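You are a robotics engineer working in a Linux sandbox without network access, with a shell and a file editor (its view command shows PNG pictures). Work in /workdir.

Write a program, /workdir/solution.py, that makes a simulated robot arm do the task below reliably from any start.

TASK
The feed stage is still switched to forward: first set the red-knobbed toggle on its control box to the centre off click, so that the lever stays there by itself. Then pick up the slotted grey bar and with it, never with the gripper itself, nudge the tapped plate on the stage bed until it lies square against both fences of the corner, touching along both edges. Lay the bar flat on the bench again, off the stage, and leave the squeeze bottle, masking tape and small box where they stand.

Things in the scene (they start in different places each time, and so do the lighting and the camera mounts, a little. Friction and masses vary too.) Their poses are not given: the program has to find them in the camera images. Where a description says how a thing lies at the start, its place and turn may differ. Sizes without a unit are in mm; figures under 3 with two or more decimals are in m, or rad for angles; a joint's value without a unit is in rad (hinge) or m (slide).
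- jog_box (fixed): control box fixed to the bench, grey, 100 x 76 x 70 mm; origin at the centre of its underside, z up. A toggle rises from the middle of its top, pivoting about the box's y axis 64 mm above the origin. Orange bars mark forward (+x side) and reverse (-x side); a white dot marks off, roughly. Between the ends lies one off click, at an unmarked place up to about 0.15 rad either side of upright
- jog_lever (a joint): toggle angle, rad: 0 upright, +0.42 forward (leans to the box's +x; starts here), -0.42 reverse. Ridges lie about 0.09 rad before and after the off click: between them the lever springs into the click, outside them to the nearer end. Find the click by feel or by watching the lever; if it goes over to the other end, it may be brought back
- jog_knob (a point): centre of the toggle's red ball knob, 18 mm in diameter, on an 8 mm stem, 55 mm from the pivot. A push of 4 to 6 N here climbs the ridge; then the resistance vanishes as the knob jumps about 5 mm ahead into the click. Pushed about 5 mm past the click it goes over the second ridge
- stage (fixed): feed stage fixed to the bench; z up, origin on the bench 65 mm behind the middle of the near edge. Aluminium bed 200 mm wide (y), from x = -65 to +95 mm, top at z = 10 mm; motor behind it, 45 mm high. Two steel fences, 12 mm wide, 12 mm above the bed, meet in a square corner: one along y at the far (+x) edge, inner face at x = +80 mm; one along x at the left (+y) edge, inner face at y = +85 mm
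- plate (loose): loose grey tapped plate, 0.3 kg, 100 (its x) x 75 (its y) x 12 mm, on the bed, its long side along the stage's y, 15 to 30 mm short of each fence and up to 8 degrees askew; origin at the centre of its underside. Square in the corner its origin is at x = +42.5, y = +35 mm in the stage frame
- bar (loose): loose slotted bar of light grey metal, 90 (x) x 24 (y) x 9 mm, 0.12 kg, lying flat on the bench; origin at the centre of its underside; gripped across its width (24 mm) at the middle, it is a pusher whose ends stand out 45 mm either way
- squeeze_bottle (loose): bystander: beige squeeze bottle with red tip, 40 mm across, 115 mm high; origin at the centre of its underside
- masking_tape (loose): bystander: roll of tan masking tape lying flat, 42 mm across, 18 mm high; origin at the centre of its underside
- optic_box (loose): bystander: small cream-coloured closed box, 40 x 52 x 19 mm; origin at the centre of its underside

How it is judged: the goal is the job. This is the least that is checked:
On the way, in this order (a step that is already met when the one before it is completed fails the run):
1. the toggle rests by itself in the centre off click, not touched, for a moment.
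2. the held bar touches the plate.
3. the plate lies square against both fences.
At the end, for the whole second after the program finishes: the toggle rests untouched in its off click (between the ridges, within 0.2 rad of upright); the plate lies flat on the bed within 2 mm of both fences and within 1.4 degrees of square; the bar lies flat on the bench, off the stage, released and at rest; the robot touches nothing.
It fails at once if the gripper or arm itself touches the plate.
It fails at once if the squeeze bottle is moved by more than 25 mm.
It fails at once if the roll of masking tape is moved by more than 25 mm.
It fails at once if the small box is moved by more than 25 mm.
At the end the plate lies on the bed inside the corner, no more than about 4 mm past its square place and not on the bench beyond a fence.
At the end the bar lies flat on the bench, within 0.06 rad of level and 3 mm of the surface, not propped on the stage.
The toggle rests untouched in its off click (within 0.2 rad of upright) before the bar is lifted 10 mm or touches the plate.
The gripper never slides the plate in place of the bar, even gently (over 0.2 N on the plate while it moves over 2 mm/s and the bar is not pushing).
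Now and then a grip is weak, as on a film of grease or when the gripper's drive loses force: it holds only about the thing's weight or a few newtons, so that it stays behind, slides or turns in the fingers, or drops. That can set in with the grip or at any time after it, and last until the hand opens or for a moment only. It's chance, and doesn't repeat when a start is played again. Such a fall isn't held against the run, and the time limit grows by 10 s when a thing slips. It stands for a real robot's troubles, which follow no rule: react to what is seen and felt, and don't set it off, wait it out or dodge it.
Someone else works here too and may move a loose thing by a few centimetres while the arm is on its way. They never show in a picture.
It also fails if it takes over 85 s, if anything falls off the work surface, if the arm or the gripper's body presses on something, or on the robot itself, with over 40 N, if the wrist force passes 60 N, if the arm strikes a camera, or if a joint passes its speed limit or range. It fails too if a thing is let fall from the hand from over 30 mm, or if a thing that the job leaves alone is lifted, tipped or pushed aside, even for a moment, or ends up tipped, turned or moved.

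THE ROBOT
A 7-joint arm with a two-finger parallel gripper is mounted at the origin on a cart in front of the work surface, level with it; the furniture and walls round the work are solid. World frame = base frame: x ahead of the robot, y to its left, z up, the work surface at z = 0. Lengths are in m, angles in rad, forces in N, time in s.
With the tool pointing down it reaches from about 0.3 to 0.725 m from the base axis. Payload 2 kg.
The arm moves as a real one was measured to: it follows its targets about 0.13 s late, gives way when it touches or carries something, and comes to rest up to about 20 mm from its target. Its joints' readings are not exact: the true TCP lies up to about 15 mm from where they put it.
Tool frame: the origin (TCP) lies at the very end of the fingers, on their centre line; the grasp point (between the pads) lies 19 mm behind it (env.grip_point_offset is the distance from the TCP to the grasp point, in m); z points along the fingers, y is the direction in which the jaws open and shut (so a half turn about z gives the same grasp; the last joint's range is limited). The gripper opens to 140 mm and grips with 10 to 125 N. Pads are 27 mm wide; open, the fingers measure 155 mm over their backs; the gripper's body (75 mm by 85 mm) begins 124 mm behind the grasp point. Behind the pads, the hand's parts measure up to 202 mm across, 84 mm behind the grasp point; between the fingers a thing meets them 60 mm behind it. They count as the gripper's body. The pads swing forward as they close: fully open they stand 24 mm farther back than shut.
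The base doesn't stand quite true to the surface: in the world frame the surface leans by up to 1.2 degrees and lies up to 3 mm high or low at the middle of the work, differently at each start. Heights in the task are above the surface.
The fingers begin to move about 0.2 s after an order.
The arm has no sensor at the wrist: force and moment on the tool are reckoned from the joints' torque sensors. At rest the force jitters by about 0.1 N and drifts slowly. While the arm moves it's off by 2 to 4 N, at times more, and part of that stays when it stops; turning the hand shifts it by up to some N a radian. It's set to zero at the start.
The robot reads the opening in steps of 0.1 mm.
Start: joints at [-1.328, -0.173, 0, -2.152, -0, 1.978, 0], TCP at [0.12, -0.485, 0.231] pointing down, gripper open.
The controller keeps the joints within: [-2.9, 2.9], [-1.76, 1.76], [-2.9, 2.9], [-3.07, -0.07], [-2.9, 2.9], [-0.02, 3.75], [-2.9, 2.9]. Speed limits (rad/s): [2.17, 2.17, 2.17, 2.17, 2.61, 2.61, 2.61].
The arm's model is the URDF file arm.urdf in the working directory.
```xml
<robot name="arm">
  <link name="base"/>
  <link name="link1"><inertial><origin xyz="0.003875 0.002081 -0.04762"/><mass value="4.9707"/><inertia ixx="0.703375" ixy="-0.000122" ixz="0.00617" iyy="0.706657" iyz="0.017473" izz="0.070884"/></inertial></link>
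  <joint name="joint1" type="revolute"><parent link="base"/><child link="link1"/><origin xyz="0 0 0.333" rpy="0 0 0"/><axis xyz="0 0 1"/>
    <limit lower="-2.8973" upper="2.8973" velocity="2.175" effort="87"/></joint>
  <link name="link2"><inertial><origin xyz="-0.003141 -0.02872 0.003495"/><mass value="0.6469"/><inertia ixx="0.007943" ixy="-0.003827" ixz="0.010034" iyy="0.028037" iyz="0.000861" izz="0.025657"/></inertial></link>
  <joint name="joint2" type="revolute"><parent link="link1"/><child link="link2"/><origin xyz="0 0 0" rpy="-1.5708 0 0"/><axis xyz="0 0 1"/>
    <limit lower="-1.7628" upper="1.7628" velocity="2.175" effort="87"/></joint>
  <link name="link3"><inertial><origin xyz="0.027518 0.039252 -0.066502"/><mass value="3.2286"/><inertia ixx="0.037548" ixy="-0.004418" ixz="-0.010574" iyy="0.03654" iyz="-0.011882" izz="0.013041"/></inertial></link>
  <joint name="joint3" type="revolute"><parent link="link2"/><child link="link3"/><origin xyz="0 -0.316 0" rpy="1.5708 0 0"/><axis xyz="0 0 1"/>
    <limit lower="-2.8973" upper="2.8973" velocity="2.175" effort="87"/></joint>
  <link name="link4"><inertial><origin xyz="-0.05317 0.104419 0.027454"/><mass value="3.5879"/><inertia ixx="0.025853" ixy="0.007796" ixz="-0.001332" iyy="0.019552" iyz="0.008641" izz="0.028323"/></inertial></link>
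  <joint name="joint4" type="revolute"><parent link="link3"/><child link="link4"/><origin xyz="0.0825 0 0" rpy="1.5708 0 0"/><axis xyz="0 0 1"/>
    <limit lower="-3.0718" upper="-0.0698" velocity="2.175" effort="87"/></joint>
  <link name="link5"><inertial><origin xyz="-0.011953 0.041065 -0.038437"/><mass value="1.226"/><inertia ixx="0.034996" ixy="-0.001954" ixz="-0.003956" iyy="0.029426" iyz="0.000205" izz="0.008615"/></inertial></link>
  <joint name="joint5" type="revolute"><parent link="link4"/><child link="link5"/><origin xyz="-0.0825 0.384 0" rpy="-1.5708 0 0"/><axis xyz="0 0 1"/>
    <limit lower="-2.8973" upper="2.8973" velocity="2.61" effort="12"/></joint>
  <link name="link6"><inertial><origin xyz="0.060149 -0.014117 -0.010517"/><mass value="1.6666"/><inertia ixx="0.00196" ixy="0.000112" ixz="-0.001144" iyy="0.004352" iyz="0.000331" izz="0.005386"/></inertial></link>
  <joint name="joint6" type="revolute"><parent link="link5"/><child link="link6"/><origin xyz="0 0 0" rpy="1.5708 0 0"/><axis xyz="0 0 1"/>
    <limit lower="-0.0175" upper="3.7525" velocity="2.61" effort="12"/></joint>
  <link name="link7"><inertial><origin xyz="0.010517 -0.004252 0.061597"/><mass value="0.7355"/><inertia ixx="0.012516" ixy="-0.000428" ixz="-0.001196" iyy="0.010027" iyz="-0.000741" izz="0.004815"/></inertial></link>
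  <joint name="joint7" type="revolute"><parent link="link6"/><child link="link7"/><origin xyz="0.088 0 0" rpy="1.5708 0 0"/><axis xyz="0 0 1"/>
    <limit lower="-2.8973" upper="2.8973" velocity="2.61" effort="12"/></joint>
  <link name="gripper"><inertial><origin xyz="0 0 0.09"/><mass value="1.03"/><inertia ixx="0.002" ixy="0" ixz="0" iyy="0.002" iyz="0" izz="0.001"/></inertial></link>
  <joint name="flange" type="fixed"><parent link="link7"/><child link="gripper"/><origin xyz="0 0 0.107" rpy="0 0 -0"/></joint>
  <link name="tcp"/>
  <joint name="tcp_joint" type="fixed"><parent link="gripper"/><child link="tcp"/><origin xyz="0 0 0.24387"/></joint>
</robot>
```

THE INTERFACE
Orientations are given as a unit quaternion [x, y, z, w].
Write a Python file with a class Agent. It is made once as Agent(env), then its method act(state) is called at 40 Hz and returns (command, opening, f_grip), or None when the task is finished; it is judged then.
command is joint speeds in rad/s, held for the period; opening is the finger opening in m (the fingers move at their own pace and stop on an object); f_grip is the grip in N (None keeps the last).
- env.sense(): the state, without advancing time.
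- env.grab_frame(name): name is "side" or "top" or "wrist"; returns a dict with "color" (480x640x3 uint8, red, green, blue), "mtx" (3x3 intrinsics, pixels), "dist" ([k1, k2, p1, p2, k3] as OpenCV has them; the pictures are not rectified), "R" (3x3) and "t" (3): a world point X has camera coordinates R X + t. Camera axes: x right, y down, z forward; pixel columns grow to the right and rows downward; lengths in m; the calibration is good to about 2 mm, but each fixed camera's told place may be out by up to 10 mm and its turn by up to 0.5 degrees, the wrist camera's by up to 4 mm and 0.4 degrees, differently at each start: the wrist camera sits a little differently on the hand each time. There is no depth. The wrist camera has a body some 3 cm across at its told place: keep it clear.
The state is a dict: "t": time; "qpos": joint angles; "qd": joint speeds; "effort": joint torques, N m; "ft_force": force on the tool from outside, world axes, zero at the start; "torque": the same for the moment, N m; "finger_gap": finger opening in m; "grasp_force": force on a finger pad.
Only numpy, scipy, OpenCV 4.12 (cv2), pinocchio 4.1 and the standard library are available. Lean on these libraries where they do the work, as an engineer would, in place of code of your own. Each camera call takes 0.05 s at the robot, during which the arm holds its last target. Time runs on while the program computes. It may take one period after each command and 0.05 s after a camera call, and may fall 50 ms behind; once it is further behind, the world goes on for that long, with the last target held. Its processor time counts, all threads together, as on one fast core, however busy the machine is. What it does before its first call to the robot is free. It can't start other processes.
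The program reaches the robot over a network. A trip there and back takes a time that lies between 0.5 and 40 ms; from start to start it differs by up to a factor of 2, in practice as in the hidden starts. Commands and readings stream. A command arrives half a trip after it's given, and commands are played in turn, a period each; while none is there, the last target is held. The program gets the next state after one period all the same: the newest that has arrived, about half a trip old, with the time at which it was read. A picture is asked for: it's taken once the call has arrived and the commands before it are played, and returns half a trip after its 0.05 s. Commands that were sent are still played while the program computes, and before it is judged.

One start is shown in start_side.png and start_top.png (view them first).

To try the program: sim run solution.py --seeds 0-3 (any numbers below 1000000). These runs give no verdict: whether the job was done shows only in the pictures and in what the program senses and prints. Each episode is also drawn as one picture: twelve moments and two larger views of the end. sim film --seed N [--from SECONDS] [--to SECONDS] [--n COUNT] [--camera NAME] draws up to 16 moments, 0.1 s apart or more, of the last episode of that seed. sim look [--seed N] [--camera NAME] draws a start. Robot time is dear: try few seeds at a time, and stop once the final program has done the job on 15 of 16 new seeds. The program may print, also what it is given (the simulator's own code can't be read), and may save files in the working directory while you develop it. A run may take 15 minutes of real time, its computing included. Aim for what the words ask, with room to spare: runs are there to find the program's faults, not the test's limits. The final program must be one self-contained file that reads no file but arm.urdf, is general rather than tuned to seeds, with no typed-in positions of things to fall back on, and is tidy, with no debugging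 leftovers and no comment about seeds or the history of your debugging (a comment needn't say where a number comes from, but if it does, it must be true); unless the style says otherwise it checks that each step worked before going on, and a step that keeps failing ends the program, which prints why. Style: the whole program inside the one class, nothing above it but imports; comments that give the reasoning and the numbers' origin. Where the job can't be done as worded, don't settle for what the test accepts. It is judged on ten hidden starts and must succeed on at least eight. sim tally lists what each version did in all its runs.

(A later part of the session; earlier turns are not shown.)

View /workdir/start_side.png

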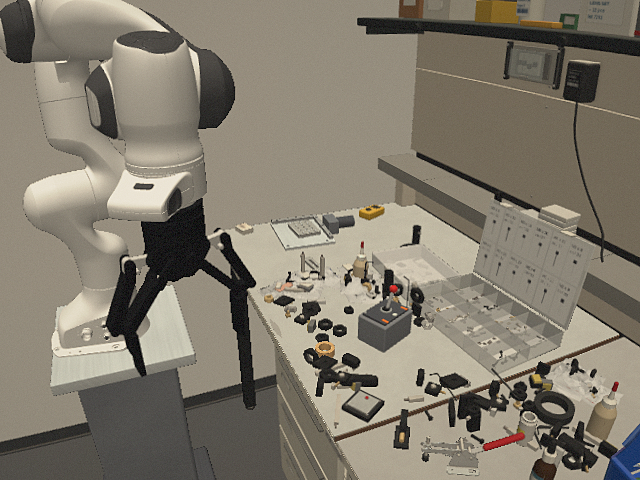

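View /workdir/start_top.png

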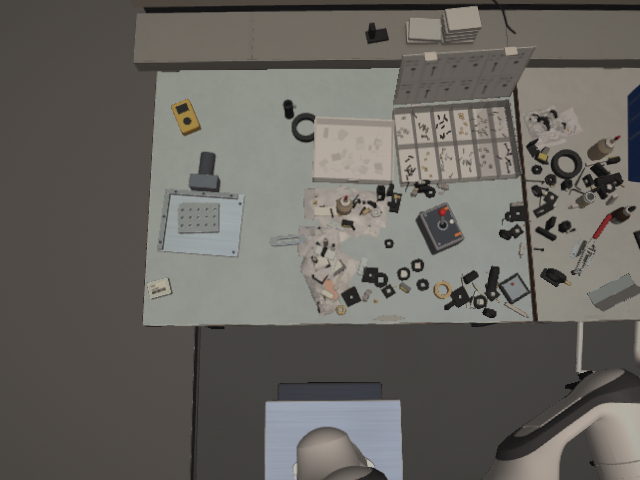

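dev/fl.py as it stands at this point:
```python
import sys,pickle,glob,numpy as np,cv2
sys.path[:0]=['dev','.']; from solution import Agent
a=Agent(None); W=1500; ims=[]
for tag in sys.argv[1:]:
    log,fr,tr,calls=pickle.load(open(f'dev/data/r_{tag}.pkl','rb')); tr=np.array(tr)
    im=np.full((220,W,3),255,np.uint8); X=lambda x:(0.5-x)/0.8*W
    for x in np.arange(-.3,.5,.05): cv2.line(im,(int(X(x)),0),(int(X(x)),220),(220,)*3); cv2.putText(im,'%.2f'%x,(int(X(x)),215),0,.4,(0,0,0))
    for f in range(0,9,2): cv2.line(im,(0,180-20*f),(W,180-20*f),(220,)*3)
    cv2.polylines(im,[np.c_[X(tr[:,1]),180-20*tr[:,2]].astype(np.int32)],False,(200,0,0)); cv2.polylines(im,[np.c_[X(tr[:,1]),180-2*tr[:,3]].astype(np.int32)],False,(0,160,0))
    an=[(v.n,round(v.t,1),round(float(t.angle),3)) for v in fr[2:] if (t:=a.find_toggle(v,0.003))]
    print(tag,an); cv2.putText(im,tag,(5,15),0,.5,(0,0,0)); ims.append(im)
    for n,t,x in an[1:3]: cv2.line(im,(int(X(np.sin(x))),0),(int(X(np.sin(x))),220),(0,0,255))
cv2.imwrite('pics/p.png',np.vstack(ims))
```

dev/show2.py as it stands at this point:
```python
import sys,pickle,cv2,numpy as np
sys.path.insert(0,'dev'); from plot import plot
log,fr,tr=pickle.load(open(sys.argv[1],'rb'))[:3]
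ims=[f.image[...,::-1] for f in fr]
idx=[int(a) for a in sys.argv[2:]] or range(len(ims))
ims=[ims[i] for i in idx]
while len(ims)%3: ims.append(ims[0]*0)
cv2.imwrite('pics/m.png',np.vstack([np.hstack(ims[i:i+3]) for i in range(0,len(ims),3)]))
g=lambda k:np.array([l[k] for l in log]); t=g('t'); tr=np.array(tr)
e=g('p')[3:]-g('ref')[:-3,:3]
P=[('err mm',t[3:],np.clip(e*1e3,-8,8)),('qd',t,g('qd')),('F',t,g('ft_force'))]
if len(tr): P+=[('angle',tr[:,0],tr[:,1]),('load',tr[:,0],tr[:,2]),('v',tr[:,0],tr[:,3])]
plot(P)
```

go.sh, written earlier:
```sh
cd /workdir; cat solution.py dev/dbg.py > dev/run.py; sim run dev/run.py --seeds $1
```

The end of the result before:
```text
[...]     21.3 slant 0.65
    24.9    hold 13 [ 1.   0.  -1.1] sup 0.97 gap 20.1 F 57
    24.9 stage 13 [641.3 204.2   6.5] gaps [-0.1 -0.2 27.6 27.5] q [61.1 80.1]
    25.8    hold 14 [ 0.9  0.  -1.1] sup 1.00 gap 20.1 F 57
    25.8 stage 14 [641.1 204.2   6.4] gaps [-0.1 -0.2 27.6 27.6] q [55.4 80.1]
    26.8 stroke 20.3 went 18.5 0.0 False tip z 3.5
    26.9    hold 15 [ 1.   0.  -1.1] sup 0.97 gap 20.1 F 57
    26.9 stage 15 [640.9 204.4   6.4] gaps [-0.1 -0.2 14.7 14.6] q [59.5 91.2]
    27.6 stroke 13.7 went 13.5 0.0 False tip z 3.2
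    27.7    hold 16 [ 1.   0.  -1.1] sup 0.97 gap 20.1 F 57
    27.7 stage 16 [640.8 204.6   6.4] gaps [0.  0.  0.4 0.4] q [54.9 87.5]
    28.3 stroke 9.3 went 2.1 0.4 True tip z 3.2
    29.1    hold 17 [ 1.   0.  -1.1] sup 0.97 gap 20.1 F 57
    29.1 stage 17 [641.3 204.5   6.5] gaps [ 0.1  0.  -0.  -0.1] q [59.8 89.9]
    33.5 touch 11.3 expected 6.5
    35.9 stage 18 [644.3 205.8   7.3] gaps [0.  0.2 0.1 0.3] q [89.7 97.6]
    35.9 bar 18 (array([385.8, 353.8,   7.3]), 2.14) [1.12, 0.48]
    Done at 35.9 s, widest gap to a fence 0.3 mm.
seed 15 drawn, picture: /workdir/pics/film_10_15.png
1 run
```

```bash
cd /workdir; bash dev/go.sh 8-14 > dev/o1.txt; grep -vE "hold|stroke|stage|mount|drawn|printed" dev/o1.txt | cut -c1-190
```

```text
seed 8: ran (38.87 s, 1.68 s of it while the program computed)
  peaks (forces smoothed over 0.04 s; joint_speed as a share of its limit): {'wrist_N': 9.49, 'joint_speed': 0.79}; upsets: ['bar was moved 16 mm at 12.0 s']
    tag 613_317
    1.9 toggle [ 503.8 -267.     3.2] 0.407
    3.2 toggle [ 503. -267.    4.] 0.415
    7.2 flick click -0.091 farthest -0.050
    8.5 toggle [ 502.9 -267.3    2.9] -0.098
    10.9 bar 5 (array([425.1, 262.3,   4.2]), -2.26) [1.06, 0.58]
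    12.5 bar 6 (array([433. , 274.5,   4.2]), 0.89) [1.12, 0.62]
    14.0 bar 7 (array([432.4, 273.1,   4.2]), 0.89) [1.15, 0.71]
    15.4 touch 4.8 expected 4.2
    34.6 touch 7.4 expected 4.3
    36.8 bar 17 (array([435.6, 279.2,   3.9]), 0.88) [1.34, 0.7]
    Done at 36.8 s, widest gap to a fence 0.2 mm.
seed 9: ran (3.35 s, 0.05 s of it while the program computed)
  peaks (forces smoothed over 0.04 s; joint_speed as a share of its limit): {'wrist_N': 3.35, 'joint_speed': 0.4}
    tag 545_327
    Stopped at 2.0 s: the fingertips are not where the wrist camera should see them.
seed 10: ran (44.98 s, 1.38 s of it while the program computed)
  peaks (forces smoothed over 0.04 s; joint_speed as a share of its limit): {'wrist_N': 10.71, 'joint_speed': 0.79}
    tag 611_235
    2.8 toggle [473.8 -90.6   4.6] 0.412
    4.5 toggle [473.5 -91.1   2.6] 0.424
    7.6 flick click 0.061 farthest 0.145
    8.7 toggle [473.4 -91.    3.7] 0.066
    10.4 bar 5 (array([406.9, 294.9,   6.8]), -2.35) [1.38, 0.72]
    11.9 bar 6 (array([406.4, 295.4,   6.8]), -2.33) [0.93, 0.66]
    13.3 bar 7 (array([405.9, 294.4,   7. ]), 0.79) [0.88, 0.81, 0.81, 0.64]
    14.7 touch 10.1 expected 6.8
    23.2 slant -0.5
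    41.1 touch 12.8 expected 7.1
    43.2 bar 21 (array([409.5, 297.8,   7. ]), -2.32) [1.42, 0.7]
    Done at 43.2 s, widest gap to a fence 0.4 mm.
seed 11: ran (3.91 s, 0.06 s of it while the program computed)
  peaks (forces smoothed over 0.04 s; joint_speed as a share of its limit): {'wrist_N': 3.35, 'joint_speed': 0.4}
    tag 639_241
    Stopped at 2.6 s: the fingertips are not where the wrist camera should see them.
seed 12: ran (38.93 s, 1.43 s of it while the program computed)
  peaks (forces smoothed over 0.04 s; joint_speed as a share of its limit): {'wrist_N': 12.16, 'joint_speed': 0.78}
    tag 653_267
    2.6 toggle [ 477.9 -141.4    3.9] 0.396
    4.3 toggle [ 477.1 -141.3    6.2] 0.395
    7.9 flick click -0.021 farthest 0.075
    9.1 toggle [ 477.5 -141.5    4.6] -0.099
    11.0 bar 5 (array([478.5,  97. ,   6. ]), 1.21) [0.68, 0.63, 0.62, 0.33]
    12.9 bar 6 (array([480.4,  90.4,   6. ]), 1.22) [0.66, 0.64, 0.47, 0.44]
    14.4 bar 7 (array([479.4,  88.8,   6. ]), 1.21) [0.67, 0.67, 0.18, 0.12]
    16.0 touch 5.2 expected 6.0
    34.5 touch 8.5 expected 4.8
    37.1 bar 17 (array([477.6,  92.7,   5.9]), 1.22) [0.68, 0.58, 0.19, 0.07]
    Done at 37.1 s, widest gap to a fence 0.2 mm.
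seed 13: ran (41.57 s, 2.17 s of it while the program computed)
  peaks (forces smoothed over 0.04 s; joint_speed as a share of its limit): {'wrist_N': 11.98, 'joint_speed': 0.76}; upsets: ['bar was moved 32 mm at 2.0 s']
    tag 653_303
    2.4 toggle [583.2 -46.9   1.5] 0.416
    3.9 toggle [583.4 -47.5   0.8] 0.429
    7.5 flick click -0.022 farthest 0.021
    8.6 toggle [583.2 -47.5   1.9] -0.021
    10.6 bar 5 None [0.03, -0.0, -0.04, -0.05]
    12.2 bar 6 None [-0.03, -0.05, -0.07, -0.07]
    14.8 bar 7 (array([472.8, 141.4,   5.5]), 1.68) [1.37, 0.68]
    17.0 bar 8 (array([474.2, 134.9,   5.6]), 1.69) [1.24, 0.68]
    18.5 bar 9 (array([473.7, 134.3,   5.5]), 1.68) [1.42, 0.71]
    19.9 touch 6.0 expected 5.5
    37.4 touch 11.1 expected 6.1
    39.7 bar 18 (array([474.5, 140.4,   5.5]), -1.45) [1.3, 0.67, 0.1, -0.01]
    Done at 39.7 s, widest gap to a fence 0.3 mm.
seed 14: ran (3.25 s)
  peaks (forces smoothed over 0.04 s; joint_speed as a share of its limit): {'wrist_N': 3.33, 'joint_speed': 0.4}
    tag 565_131
    Stopped at 1.9 s: the fingertips are not where the wrist camera should see them.
7 run
```

```bash
cd /workdir; python - <<'E'
import pickle,cv2,numpy as np
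rows=[]
for tag in ['545_327','639_241','565_131']:
    fr=pickle.load(open(f'dev/data/r_{tag}.pkl','rb'))[1]
    m=np.maximum(fr[1].image,fr[2].image)
    rows.append(np.hstack([im[230:320,x:x+80] for im in (fr[1].image,fr[2].image,m) for x in (115,375)]))
cv2.imwrite('pics/m2.png',cv2.resize(np.vstack(rows)[...,::-1],None,fx=3.5,fy=3.5,interpolation=0))
E
python dev/fl.py 653_267 611_235 613_317 653_303; python dev/show2.py dev/data/r_653_303.pkl 5 6 7; python dev/fl.py 653_267 611_235 613_317 653_303 >/dev/null
```

View /workdir/pics/m2.png

View /workdir/pics/p.png

View /workdir/pics/m.png

```text
653_267 [(2, 2.6, 0.396), (3, 4.3, 0.395), (4, 9.1, -0.099)]
611_235 [(2, 2.8, 0.411), (3, 4.5, 0.424), (4, 8.7, 0.066)]
613_317 [(2, 1.9, 0.407), (3, 3.2, 0.415), (4, 8.5, -0.098)]
653_303 [(2, 2.4, 0.416), (3, 3.9, 0.429), (4, 8.6, -0.021)]
```

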